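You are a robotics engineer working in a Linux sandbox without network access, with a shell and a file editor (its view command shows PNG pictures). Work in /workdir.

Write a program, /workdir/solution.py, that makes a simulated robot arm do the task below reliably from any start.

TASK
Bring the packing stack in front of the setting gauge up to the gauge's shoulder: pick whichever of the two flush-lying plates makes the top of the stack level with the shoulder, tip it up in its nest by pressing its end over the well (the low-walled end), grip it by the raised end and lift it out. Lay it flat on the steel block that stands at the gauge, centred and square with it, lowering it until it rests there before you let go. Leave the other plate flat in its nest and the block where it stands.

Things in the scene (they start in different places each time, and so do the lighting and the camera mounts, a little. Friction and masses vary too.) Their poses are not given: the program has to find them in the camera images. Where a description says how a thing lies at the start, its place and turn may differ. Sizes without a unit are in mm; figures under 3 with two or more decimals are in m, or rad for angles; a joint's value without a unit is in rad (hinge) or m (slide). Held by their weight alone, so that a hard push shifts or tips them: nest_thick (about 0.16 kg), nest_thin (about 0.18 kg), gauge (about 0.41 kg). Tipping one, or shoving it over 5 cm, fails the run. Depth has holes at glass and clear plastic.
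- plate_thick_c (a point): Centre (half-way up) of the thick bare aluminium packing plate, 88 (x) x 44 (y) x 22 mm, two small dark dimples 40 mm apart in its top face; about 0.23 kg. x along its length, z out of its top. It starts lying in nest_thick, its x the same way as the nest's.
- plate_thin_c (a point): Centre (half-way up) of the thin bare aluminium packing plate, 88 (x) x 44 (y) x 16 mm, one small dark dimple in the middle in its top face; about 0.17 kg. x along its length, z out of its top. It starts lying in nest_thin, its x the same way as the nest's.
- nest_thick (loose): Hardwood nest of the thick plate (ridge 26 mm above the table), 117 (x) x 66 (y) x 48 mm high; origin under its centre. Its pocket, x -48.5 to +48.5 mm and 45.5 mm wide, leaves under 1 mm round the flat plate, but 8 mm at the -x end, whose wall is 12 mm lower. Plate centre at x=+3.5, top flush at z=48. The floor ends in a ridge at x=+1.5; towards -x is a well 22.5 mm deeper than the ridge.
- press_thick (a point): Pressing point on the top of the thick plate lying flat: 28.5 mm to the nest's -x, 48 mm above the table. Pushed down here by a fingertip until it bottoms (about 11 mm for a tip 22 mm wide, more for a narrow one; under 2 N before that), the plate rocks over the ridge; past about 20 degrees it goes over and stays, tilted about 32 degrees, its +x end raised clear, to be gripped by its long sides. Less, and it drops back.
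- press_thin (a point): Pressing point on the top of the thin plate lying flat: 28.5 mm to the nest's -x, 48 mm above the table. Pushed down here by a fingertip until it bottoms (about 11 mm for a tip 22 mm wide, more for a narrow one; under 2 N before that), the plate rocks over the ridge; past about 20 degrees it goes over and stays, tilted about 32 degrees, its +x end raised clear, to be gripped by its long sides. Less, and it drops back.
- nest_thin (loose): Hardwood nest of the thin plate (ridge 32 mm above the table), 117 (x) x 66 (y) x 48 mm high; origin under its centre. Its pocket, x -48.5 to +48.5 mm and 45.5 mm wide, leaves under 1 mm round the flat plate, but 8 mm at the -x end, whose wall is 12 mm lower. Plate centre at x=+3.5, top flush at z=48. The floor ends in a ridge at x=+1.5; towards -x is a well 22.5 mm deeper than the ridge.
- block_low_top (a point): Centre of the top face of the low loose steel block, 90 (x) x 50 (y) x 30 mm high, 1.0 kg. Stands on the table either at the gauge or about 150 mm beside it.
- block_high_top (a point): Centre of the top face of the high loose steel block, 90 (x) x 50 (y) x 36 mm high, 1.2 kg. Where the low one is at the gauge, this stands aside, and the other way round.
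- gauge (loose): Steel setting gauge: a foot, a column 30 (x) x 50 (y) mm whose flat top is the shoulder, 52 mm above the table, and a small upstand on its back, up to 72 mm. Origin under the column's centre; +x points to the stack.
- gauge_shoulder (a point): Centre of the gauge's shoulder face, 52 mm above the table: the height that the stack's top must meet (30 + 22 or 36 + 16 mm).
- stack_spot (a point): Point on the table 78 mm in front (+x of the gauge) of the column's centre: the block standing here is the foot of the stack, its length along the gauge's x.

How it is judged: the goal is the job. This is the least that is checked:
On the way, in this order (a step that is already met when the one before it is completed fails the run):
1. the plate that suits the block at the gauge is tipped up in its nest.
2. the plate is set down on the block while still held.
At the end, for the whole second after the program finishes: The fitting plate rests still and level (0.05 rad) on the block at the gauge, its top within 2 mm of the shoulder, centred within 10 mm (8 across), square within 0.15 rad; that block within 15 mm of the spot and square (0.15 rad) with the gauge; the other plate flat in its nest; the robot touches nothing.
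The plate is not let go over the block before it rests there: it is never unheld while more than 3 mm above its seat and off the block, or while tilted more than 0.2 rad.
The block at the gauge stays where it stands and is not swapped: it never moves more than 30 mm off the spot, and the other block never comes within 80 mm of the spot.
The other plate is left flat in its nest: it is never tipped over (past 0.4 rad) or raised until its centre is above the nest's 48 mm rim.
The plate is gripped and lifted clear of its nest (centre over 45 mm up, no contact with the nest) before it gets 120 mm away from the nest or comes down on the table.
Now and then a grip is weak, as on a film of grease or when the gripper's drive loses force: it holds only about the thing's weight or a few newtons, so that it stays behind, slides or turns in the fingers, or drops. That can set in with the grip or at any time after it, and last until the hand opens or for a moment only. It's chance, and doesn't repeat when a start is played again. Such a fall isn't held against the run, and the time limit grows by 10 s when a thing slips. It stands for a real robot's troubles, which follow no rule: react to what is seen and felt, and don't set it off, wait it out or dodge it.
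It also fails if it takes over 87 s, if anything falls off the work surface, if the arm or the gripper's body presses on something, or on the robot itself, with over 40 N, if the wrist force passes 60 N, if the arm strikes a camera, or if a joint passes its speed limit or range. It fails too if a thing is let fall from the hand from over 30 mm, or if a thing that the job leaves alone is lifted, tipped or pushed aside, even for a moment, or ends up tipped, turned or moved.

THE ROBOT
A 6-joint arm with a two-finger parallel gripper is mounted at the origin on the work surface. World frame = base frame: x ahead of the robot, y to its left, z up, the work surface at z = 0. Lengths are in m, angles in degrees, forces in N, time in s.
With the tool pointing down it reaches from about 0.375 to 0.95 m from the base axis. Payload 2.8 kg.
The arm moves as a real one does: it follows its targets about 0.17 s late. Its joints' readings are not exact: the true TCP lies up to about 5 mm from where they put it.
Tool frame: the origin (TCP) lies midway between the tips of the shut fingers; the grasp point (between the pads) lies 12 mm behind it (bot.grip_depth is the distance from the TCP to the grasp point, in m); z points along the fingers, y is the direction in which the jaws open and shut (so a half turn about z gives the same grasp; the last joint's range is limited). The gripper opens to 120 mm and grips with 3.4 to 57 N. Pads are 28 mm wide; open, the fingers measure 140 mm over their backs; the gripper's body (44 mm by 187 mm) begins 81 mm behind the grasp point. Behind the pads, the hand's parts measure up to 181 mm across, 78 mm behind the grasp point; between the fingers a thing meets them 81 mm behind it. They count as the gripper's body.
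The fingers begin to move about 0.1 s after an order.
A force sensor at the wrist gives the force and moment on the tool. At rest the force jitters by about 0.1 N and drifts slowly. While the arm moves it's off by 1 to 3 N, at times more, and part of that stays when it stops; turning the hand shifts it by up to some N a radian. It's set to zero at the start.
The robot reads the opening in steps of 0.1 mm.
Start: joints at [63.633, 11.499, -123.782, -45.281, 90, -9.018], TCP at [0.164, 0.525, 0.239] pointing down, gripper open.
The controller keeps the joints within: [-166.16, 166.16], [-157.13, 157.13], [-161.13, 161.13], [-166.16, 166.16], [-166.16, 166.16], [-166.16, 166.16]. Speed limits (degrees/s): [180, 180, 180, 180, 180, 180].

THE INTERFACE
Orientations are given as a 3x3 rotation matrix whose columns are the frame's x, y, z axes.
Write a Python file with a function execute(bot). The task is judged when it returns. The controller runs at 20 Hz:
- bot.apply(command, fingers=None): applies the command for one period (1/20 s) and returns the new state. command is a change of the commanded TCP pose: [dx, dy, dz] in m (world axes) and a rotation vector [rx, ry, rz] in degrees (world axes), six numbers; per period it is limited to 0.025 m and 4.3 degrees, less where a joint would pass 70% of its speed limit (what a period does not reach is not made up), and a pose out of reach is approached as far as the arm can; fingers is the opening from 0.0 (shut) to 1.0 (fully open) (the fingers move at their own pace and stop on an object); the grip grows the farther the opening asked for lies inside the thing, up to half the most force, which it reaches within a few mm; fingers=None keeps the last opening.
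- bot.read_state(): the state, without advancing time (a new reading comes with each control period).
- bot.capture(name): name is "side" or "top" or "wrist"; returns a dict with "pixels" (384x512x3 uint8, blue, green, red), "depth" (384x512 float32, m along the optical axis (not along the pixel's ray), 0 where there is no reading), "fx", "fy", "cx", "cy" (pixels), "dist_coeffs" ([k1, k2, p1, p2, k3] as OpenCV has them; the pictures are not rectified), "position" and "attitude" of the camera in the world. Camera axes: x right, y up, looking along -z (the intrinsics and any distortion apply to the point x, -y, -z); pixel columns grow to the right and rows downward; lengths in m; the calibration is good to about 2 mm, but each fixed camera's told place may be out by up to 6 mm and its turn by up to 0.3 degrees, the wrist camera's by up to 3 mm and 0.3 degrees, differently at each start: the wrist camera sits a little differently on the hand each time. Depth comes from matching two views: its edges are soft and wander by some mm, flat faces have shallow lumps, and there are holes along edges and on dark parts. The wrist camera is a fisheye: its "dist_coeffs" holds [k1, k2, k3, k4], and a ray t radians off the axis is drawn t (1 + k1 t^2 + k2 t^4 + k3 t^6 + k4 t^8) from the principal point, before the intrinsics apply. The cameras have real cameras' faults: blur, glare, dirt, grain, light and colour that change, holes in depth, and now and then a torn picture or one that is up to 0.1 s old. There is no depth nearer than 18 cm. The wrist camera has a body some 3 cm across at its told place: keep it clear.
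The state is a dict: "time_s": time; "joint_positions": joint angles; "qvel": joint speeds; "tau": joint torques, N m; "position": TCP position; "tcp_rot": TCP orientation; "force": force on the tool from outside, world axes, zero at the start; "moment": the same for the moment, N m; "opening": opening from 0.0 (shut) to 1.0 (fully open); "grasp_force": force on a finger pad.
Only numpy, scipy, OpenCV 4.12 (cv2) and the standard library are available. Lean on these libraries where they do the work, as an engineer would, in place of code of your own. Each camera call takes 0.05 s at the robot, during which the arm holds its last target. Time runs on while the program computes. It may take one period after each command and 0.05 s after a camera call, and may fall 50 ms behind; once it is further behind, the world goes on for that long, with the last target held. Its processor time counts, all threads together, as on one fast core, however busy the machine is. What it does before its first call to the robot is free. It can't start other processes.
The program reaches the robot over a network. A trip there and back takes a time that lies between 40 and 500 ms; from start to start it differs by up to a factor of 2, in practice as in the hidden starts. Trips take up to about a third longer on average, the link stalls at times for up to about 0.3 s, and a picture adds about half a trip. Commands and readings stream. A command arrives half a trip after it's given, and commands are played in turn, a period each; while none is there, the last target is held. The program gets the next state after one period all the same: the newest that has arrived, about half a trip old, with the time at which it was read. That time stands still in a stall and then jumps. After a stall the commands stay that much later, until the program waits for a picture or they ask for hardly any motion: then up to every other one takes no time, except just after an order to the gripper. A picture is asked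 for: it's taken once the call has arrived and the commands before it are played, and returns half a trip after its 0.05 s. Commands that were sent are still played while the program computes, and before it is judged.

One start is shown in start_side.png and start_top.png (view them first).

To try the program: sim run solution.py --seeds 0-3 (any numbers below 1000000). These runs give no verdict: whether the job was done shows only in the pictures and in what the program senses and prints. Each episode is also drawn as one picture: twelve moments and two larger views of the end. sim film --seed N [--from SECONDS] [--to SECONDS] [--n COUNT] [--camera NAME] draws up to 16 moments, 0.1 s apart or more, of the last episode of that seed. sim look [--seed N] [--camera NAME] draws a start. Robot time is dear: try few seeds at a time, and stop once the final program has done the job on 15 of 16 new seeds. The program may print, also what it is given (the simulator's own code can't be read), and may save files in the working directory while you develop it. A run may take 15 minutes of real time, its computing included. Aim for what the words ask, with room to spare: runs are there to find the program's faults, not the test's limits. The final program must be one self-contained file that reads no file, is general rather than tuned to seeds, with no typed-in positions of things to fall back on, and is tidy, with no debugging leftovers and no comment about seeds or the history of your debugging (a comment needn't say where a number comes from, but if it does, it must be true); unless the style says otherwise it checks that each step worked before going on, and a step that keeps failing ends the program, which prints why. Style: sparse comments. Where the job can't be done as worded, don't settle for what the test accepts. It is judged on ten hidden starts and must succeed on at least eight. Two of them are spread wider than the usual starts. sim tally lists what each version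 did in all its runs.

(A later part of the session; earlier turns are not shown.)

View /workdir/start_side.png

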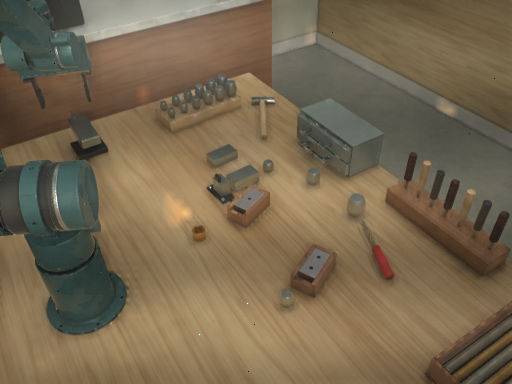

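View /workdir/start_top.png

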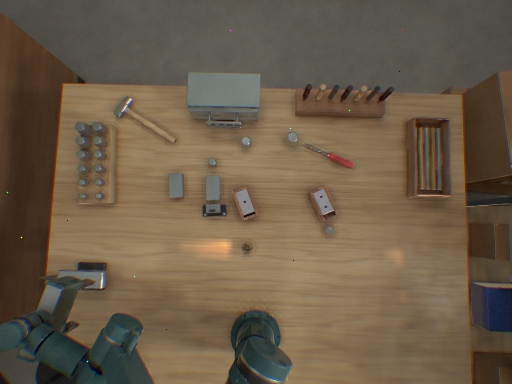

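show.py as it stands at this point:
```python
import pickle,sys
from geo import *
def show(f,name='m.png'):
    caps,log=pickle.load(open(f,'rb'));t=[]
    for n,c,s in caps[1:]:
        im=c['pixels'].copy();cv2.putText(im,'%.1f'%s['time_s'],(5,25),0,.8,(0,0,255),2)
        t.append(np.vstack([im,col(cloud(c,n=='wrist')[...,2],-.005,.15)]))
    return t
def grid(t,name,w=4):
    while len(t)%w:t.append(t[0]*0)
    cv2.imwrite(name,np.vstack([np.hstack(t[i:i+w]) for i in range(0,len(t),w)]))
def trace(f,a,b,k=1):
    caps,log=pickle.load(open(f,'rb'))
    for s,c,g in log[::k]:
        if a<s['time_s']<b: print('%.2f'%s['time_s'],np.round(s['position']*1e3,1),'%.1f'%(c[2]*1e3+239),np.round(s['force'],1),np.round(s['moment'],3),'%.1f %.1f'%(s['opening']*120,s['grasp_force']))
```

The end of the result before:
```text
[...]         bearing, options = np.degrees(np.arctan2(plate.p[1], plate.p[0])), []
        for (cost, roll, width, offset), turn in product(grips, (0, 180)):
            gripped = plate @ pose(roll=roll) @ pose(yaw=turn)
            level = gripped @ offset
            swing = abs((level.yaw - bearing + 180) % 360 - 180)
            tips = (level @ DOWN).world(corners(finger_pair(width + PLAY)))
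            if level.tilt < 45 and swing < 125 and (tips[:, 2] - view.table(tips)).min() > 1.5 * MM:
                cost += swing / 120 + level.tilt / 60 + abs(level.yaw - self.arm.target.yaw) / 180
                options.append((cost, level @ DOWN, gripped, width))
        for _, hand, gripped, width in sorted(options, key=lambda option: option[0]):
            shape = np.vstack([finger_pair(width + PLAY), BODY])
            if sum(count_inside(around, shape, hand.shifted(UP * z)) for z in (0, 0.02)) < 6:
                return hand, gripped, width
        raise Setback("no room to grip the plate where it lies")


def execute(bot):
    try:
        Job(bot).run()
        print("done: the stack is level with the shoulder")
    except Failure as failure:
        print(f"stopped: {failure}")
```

```bash
cd /workdir; sim film --seed 14 --from 30 --to 60 --n 16 --camera side; python3 -c "
from show import *
grid(show('d/r_219849559.pk')[4:12],'m.png')
trace('d/r_219849559.pk',34,60,5);print();trace('d/r_219815270.pk',16.5,20,3);print();trace('d/r_219815270.pk',35.5,40,3)"
```

View /workdir/m.png

```text
picture: /workdir/pics/part_3_14.png
34.08 [639.4  90.   11.1] 19.7 [-0.2  0.  -1.7] [-0.015 -0.405  0.004] 43.9 6.0
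34.33 [639.4  90.   11.1] 28.1 [-0.2  0.1 -1.7] [ 0.002 -0.39  -0.009] 43.9 6.0
34.63 [642.   90.   16.6] 38.5 [ 0.3 -0.  -1.4] [-0.018 -0.438 -0.008] 43.9 5.7
34.88 [638.5  90.   24. ] 49.6 [ 0.1  0.6 -2.1] [-0.001 -0.422 -0.004] 43.9 5.7
35.13 [631.7  89.9  33.5] 59.5 [-0.7 -0.1 -2.3] [-0.006 -0.416 -0.003] 43.9 5.6
35.36 [624.   89.9  43.7] 66.3 [-0.1 -0.2 -2.2] [ 0.025 -0.373  0.018] 43.9 5.5
35.61 [609.8  90.1  54.6] 68.8 [ 0.1  0.1 -0.8] [-0.007 -0.325 -0.005] 43.9 5.4
35.88 [588.5  90.4  63.7] 66.3 [-0.4 -0.6 -1.4] [ 0.002 -0.189  0.004] 43.9 5.3
36.14 [564.   90.6  68.7] 59.8 [-0.   0.1 -2.6] [-0.004 -0.069 -0.017] 43.9 5.3
36.40 [541.1  90.8  73.1] 50.7 [-0.3  1.6 -0.9] [-0.019  0.095 -0.005] 43.9 5.3
36.58 [524.8  90.9  69.8] 42.9 [-0.7  0.7 -1.7] [-0.005  0.172 -0.012] 43.9 5.3
36.88 [505.6  91.   64.4] 33.9 [0.9 0.7 8.9] [-0.072 -0.413 -0.026] 43.9 5.5
37.13 [490.6  91.   53.7] 26.9 [-1.  -0.9  9.2] [-0.129 -0.05  -0.037] 43.9 5.6
37.41 [482.6  91.   44.4] 22.7 [ 0.9 -0.5  8.5] [-0.132 -0.453 -0.039] 43.9 5.3
37.65 [477.8  91.   36.6] 21.7 [-0.4 -0.1  7.8] [-0.102 -0.314 -0.02 ] 43.9 4.7
37.83 [475.   91.   32.2] 21.7 [-0.1 -0.5  6.9] [-0.091 -0.188 -0.058] 43.9 4.2
38.15 [472.9  91.   28.9] 21.7 [-0.  -0.   6.3] [-0.092 -0.105 -0.046] 43.9 3.7
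38.39 [471.9  91.1  27.6] 21.7 [-0.1 -0.3  0.5] [-0.027  0.261 -0.017] 50.1 0.0
38.62 [469.6  90.5  24. ] 31.1 [ 0.   0.3 -0.1] [ 0.003  0.299 -0.021] 62.0 0.0
38.91 [468.4  90.2  22.1] 76.2 [-0.1  0.1  0. ] [-0.005  0.258 -0.005] 62.0 0.0
39.04 [467.7  90.1  21.9] 116.2 [-0.  -0.6 -0.3] [ 0.006  0.272 -0.004] 62.0 0.0
39.38 [465.2  90.1  48.7] 129.1 [ 0.6 -0.4 -1. ] [0.01  0.268 0.005] 62.0 0.0
39.63 [466.2  90.1  97.3] 166.7 [ 0.5 -0.7  0.3] [ 0.008  0.257 -0.001] 62.0 0.0
39.90 [463.7  90.5 117.7] 188.8 [ 0.7  0.3 -0.4] [-0.011  0.225  0.019] 81.8 0.0
40.15 [459.9  92.3 141. ] 188.8 [-0.1 -0.5 -1.6] [-0.008  0.151 -0.011] 119.6 0.0
41.12 [464.6  94.8 183.9] 188.8 [ 0.1  0.4 -0. ] [-0.007  0.016  0.02 ] 120.0 0.0
41.35 [464.9  94.9 184.3] 188.8 [ 0.1  0.3 -0.2] [-0.004  0.024 -0.009] 120.0 0.0
41.63 [465.1  94.9 184.4] 188.8 [ 0.   0.2 -0.1] [ 0.009  0.007 -0.004] 120.0 0.0
41.85 [465.1  94.9 184.4] 188.8 [-0.   0.2 -0.1] [-0.007  0.042 -0.018] 120.0 0.0
42.11 [465.1  94.9 184.4] 188.8 [-0.   0.3 -0.2] [-0.011  0.013  0.004] 120.0 0.0
42.36 [465.1  94.9 184.4] 188.8 [ 0.1  0.3 -0.2] [0.    0.036 0.01 ] 120.0 0.0
42.60 [465.1  94.9 184.4] 188.8 [ 0.1  0.3 -0.2] [-0.005  0.003 -0.014] 120.0 0.0
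42.88 [465.1  94.9 184.4] 188.8 [-0.   0.2 -0.1] [0.007 0.036 0.003] 120.0 0.0
43.12 [465.1  94.9 184.4] 188.8 [ 0.   0.2 -0.2] [-0.019  0.027 -0.004] 120.0 0.0
43.46 [465.1  94.9 184.4] 187.5 [ 0.1  0.3 -0.2] [-0.018  0.007  0.004] 120.0 0.0
43.73 [465.1  94.9 184.4] 183.9 [-0.1  0.2 -0.2] [-0.     0.043 -0.011] 120.0 0.0
43.98 [470.8  93.6 186.6] 178.5 [-0.1 -0.  -0.5] [0.023 0.032 0.004] 120.0 0.0
44.20 [481.7  89.5 183.9] 172.0 [-0.5 -0.8 -0.7] [-0.011  0.023 -0.007] 120.0 0.0
44.42 [498.9  83.4 179.7] 165.4 [-0.2  0.1 -0.8] [ 0.003  0.027 -0.015] 120.0 0.0
44.68 [525.8  73.7 173.1] 159.4 [-0.7 -1.  -1.2] [-0.001  0.036  0.007] 120.0 0.0
44.98 [557.7  62.3 165.2] 155.0 [-1.6  0.8  1.4] [-0.009 -0.016  0.017] 120.0 0.0
45.23 [573.9  56.6 161. ] 152.8 [ 0.2 -0.  -0.4] [-0.007  0.039 -0.002] 120.0 0.0
45.44 [591.4  50.5 156.7] 152.6 [-0.9 -0.7 -0.3] [-0.017  0.002 -0.001] 120.0 0.0
46.25 [614.5  41.5 148.6] 152.6 [0.2 0.2 0.3] [-0.002  0.017  0.005] 120.0 0.0
46.58 [614.5  41.2 148.3] 151.0 [0.1 0.2 0.1] [-0.003  0.009  0.001] 120.0 0.0
46.83 [614.5  41.1 148.3] 147.4 [0.3 0.2 0.1] [-0.007  0.009 -0.002] 112.1 0.0
47.10 [610.4  42.6 146. ] 142.3 [-0.5  0.1 -1.2] [-0.029  0.041  0.007] 62.9 0.0
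47.28 [604.9  45.  144.1] 136.4 [ 0.4 -0.5  0.6] [-0.038  0.026  0.012] 62.0 0.0
47.60 [587.8  52.5 141.3] 130.3 [ 0.1 -0.9  0.5] [-0.082  0.108  0.   ] 62.0 0.0
47.85 [569.4  60.5 135.7] 124.9 [0.1 0.3 0.8] [-0.115  0.176 -0.022] 62.0 0.0
48.11 [549.2  66.4 129.3] 121.0 [ 0.  -0.6  0.2] [-0.102  0.3   -0.003] 62.0 0.0
48.27 [536.6  72.3 125.5] 119.1 [0.8 0.8 0.2] [-0.073  0.324 -0.002] 62.0 0.0
48.53 [518.6  80.3 119.9] 113.6 [ 1.  -0.4  0.9] [-0.04   0.424  0.002] 62.0 0.0
48.83 [504.4  86.8 115.7] 91.9 [-0.5  0.5  1. ] [-0.01   0.469 -0.003] 62.0 0.0
49.10 [498.6  89.6 114.1] 82.9 [ 0.4 -0.1 -0.2] [0.    0.456 0.01 ] 62.0 0.0
49.36 [494.3  91.2  97.2] 82.9 [ 0.1 -0.4  0.1] [ 0.001  0.46  -0.   ] 62.0 0.0
49.61 [494.8  91.6  80.3] 82.9 [ 0.3 -0.1 -0.4] [ 0.008  0.494 -0.004] 62.0 0.0
49.86 [495.4  91.7  78.8] 82.9 [ 0.2 -0.1 -0. ] [0.003 0.468 0.004] 62.0 0.0
50.11 [495.4  91.7  78.7] 81.7 [0. 0. 0.] [-0.019  0.486 -0.007] 62.0 0.0
50.28 [495.4  91.7  78.6] 80.1 [ 0.1 -0.1  0. ] [0.    0.471 0.001] 62.0 0.0
50.58 [495.4  91.7  77.9] 78.5 [0.  0.  0.2] [0.023 0.466 0.004] 62.0 0.0
50.86 [495.4  91.7  76.5] 78.5 [-0.   0.  -0.1] [-0.009  0.472  0.003] 62.0 0.0
51.11 [495.4  91.7  74.6] 78.5 [ 0.3  0.2 -0.1] [0.001 0.47  0.001] 62.0 0.0
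51.37 [495.4  91.5  74.2] 78.5 [-0.  -0.4  0. ] [-0.05   0.478 -0.051] 43.8 28.5
51.58 [495.4  91.5  74.2] 85.7 [-0.  -0.5  0.1] [-0.054  0.475 -0.051] 43.8 28.5
51.85 [495.4  91.5  74.2] 118.7 [-0.  -0.4  0.1] [-0.052  0.48  -0.062] 43.8 28.5
52.10 [496.1  91.7  76.1] 143.5 [ 0.5 -0.2 -3.1] [0.036 0.723 0.032] 43.8 28.5
52.35 [496.6  91.6 104.3] 144.3 [-0.1  0.9 -1.4] [0.007 0.722 0.014] 43.8 28.5
52.53 [497.   91.6 128.2] 144.3 [-0.1 -1.2 -1.5] [-0.016  0.687 -0.001] 43.8 28.5
52.85 [493.9  91.5 137.4] 144.3 [-0.4 -0.3 -2.2] [-0.012  0.687 -0.01 ] 43.8 28.5
53.11 [484.4  92.2 136. ] 144.3 [-0.5 -1.1 -0.9] [-0.028  0.55  -0.006] 43.8 28.5
53.35 [475.2  91.7 134.3] 144.3 [-0.8 -0.1 -3. ] [0.003 0.187 0.008] 43.8 28.5
53.54 [467.9  90.5 133.9] 129.9 [-0.   0.8 -1.9] [ 0.003 -0.077  0.005] 43.8 28.5
53.85 [459.   89.1 134.8] 102.8 [-0.2 -0.  -2.5] [-0.017 -0.277  0.   ] 43.8 28.5
54.10 [462.   88.1 135.1] 93.2 [0.2 0.2 0.1] [ 0.019 -0.378 -0.005] 43.8 28.5
54.35 [467.2  86.6 112.8] 93.2 [ 0.1  0.2 -2. ] [ 0.009 -0.348 -0.001] 43.8 28.5
54.58 [465.6  86.4  92.4] 93.2 [-0.2 -0.4 -2.2] [-0.004 -0.342 -0.002] 43.8 28.5
54.86 [465.2  86.4  88.7] 93.2 [-0.  -0.1 -1.8] [ 0.006 -0.334 -0.008] 43.8 28.5
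54.98 [464.9  86.3  88.4] 93.2 [ 0.1  0.1 -1.9] [ 0.01  -0.331 -0.004] 43.8 28.5
55.33 [464.6  86.3  88. ] 93.2 [-0.1  0.  -2. ] [-0.012 -0.332  0.008] 43.8 28.5
55.57 [464.6  86.3  87.9] 93.2 [-0.1  0.1 -1.9] [-0.002 -0.328 -0.017] 43.8 28.5
55.85 [464.6  86.3  87.9] 93.2 [-0.1  0.2 -1.9] [ 0.014 -0.318  0.018] 43.8 28.5
56.08 [464.6  86.3  87.9] 93.2 [-0.1  0.1 -1.9] [ 0.012 -0.333 -0.007] 43.8 28.5
56.35 [464.5  86.3  87.9] 93.7 [-0.1  0.1 -1.9] [-0.001 -0.32  -0.013] 43.8 28.5
56.61 [464.6  86.3  87.9] 91.1 [-0.1  0.1 -1.8] [ 0.002 -0.316  0.003] 43.8 28.5
56.84 [465.2  86.4  86.8] 87.0 [ 0.3  0.3 -1.1] [ 0.044 -0.421 -0.009] 43.8 28.5
57.06 [480.1  86.3  85.6] 81.8 [ 0.5 -0.2 -2.5] [ 0.004 -0.427  0.006] 43.8 28.5
57.36 [497.5  86.3  82.2] 75.7 [-0.1  0.2 -2. ] [ 0.006 -0.392 -0.007] 43.8 28.5
57.61 [509.2  85.9  77.9] 69.0 [ 0.2 -0.2 -1.6] [ 0.001 -0.407  0.012] 43.8 28.5
57.85 [519.5  85.9  72.4] 61.7 [-0.6 -0.4 -1.5] [-0.001 -0.424  0.002] 43.8 28.5
58.05 [526.8  85.9  67.2] 54.1 [ 0.4 -0.3 -1.8] [-0.003 -0.419  0.006] 43.8 28.5
58.37 [535.3  85.9  57.7] 46.2 [-0.1  0.7 -1.7] [-0.005 -0.418 -0.   ] 43.8 28.5
58.59 [542.1  85.8  51.7] 38.1 [-1.6 -0.5  2.1] [-0.108  0.482  0.088] 43.8 28.5
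58.83 [548.7  85.7  44.9] 29.9 [ 0.1 -0.8  3.7] [-0.106  0.208  0.099] 43.8 28.5
59.08 [554.2  85.7  37.7] 21.8 [ 3.  -0.6  5.9] [-0.103 -0.282  0.092] 43.8 28.5
59.35 [558.4  85.6  29.7] 18.6 [ 4.8 -0.9  5.8] [-0.104 -0.604  0.071] 43.8 28.5
59.57 [558.9  85.8  22.1] 18.6 [ 4.1 -0.3  4.7] [-0.039 -0.534  0.016] 43.8 28.5
59.86 [556.6  85.8  13.4] 18.6 [3.7 0.1 4.4] [-0.013 -0.366  0.007] 43.8 28.5

16.68 [614.1 -98.7  55.5] 63.9 [ 1.   1.2 -2.4] [0.206 0.285 0.001] 43.6 28.5
17.36 [613.1 -98.3  63.3] 63.9 [ 0.7  0.5 -2.8] [ 0.132  0.268 -0.034] 43.5 28.5
17.54 [613.2 -98.1  63.4] 63.1 [ 0.6  0.4 -2.7] [ 0.132  0.285 -0.   ] 43.5 28.5
17.65 [613.2 -98.1  63.4] 61.9 [ 0.5  0.4 -2.6] [ 0.112  0.278 -0.008] 43.5 28.5
17.78 [613.2 -98.   63.4] 60.7 [ 0.6  0.3 -2.7] [ 0.118  0.275 -0.028] 43.5 28.5
17.98 [613.3 -98.   63.4] 59.5 [ 0.6  0.4 -2.5] [ 0.115  0.292 -0.015] 43.5 28.5
18.06 [613.3 -98.   63.4] 58.3 [ 0.6  0.4 -2.6] [ 0.129  0.278 -0.011] 43.5 28.5
18.27 [613.3 -98.   63.3] 57.9 [ 0.8  0.3 -2.1] [ 0.11   0.253 -0.022] 43.5 28.5
18.44 [612.5 -97.8  60.6] 56.7 [ 0.9  0.5 -1.4] [ 0.045  0.143 -0.038] 43.5 28.5
18.59 [613.  -98.1  59.9] 55.5 [ 2.5 -0.5  1.8] [-0.12  -0.329 -0.016] 43.5 28.5
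18.73 [613.6 -98.3  59.4] 60.7 [ 3.6 -1.   3.9] [-0.239 -0.543 -0.   ] 43.5 28.5
18.88 [614.4 -98.6  58.6] 60.7 [ 4.1 -1.1  6.1] [-0.309 -0.739 -0.007] 43.5 28.5
19.03 [614.8 -98.8  58.1] 60.7 [ 4.9 -1.6  7.5] [-0.376 -0.884 -0.01 ] 43.5 28.5
19.18 [611.8 -97.2  54.4] 60.7 [-0.9  1.4 -2.5] [ 0.168  0.369 -0.016] 54.5 0.0
19.34 [613.4 -97.8  57.9] 61.9 [0.3 0.9 0.1] [ 0.089  0.203 -0.011] 61.7 0.0
19.43 [614.  -98.1  59.4] 78.2 [0.6 0.5 0.2] [ 0.072  0.183 -0.008] 62.0 0.0
19.62 [614.3 -98.1  60.4] 103.0 [0.5 0.8 0.2] [ 0.088  0.193 -0.025] 62.0 0.0
19.78 [613.4 -97.9  60.4] 119.3 [ 0.5  0.5 -0.1] [ 0.1    0.193 -0.016] 62.0 0.0
19.93 [612.6 -97.7  67.2] 121.7 [ 0.2  0.4 -0.7] [ 0.089  0.201 -0.005] 62.0 0.0

35.61 [520.7 153.9  38.8] 42.9 [0.6 0.1 0.1] [-0.152 -0.259  0.001] 43.9 20.9
35.75 [520.7 153.9  38.8] 49.5 [0.4 0.2 0.4] [-0.102 -0.202 -0.009] 43.9 20.9
35.82 [520.7 153.9  38.8] 51.2 [0.6 0.1 0.3] [-0.143 -0.227 -0.019] 43.9 20.9
36.07 [520.7 153.9  38.8] 51.2 [ 0.9  0.1 -0.4] [-0.1   -0.305 -0.005] 43.9 20.9
36.22 [519.3 154.   43.1] 51.2 [ 0.   0.1 -1.8] [ 0.018 -0.276 -0.048] 43.8 20.9
37.04 [519.7 153.9  50.3] 51.2 [ 0.7  0.4 -2. ] [-0.025 -0.371 -0.009] 42.2 20.9
37.12 [519.7 153.9  50.3] 50.8 [ 0.7  0.4 -2. ] [-0.026 -0.353 -0.008] 42.2 20.9
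37.27 [519.7 153.9  50.3] 49.6 [ 0.6  0.3 -1.9] [-0.02  -0.345 -0.015] 42.2 20.9
37.49 [519.7 153.9  50.3] 48.4 [ 0.6  0.3 -1.9] [-0.024 -0.36   0.003] 42.2 20.9
37.56 [519.8 153.9  50.3] 47.2 [ 0.6  0.4 -2. ] [-0.039 -0.348 -0.004] 42.2 20.9
37.80 [519.7 153.9  50.3] 46.4 [ 0.4  0.3 -1.9] [-0.034 -0.292 -0.002] 42.2 20.9
37.92 [520.2 153.9  50.5] 45.2 [-0.5  0.2 -1.4] [-0.073 -0.123  0.013] 42.1 20.9
38.09 [521.2 153.9  50.2] 44.0 [-0.8 -0.4  1.7] [-0.172  0.031  0.054] 42.1 20.9
38.21 [522.  153.8  48.8] 42.8 [ 0.6 -0.6  1.8] [-0.179 -0.199  0.042] 42.9 20.9
38.36 [521.6 153.9  46.6] 41.6 [ 0.9 -0.4  1.6] [-0.151 -0.204  0.041] 43.5 20.9
38.54 [521.5 153.9  44.7] 46.0 [ 0.8 -0.2  2.3] [-0.147 -0.179  0.012] 43.8 20.9
38.66 [521.5 153.9  43.7] 46.0 [ 0.9 -0.4  2. ] [-0.124 -0.186  0.002] 43.8 20.9
38.77 [521.5 153.9  42.7] 46.0 [ 1.2 -0.3  2.5] [-0.131 -0.185  0.012] 43.8 20.9
38.96 [521.4 153.9  41.4] 46.0 [ 2.2  0.1 -0.4] [-0.087 -0.526 -0.019] 43.8 20.9
39.14 [520.8 154.   42. ] 46.0 [ 0.4  0.2 -0.1] [-0.026 -0.245 -0.007] 59.5 0.0
39.24 [521.  154.1  43.5] 50.2 [0.1 0.2 0.5] [-0.015 -0.236 -0.013] 61.7 0.0
39.37 [521.2 154.1  44.7] 70.0 [ 0.5  0.6 -0.1] [-0.017 -0.24  -0.007] 62.0 0.0
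39.60 [521.3 154.1  45.5] 96.4 [ 0.5  0.3 -0.1] [-0.027 -0.259  0.005] 62.0 0.0
39.74 [521.2 154.1  46.2] 116.2 [ 0.2  0.3 -0.1] [-0.021 -0.255  0.003] 62.0 0.0
39.89 [520.  153.9  50.3] 121.3 [ 0.6  1.  -0.8] [-0.042 -0.249 -0.026] 62.0 0.0
```

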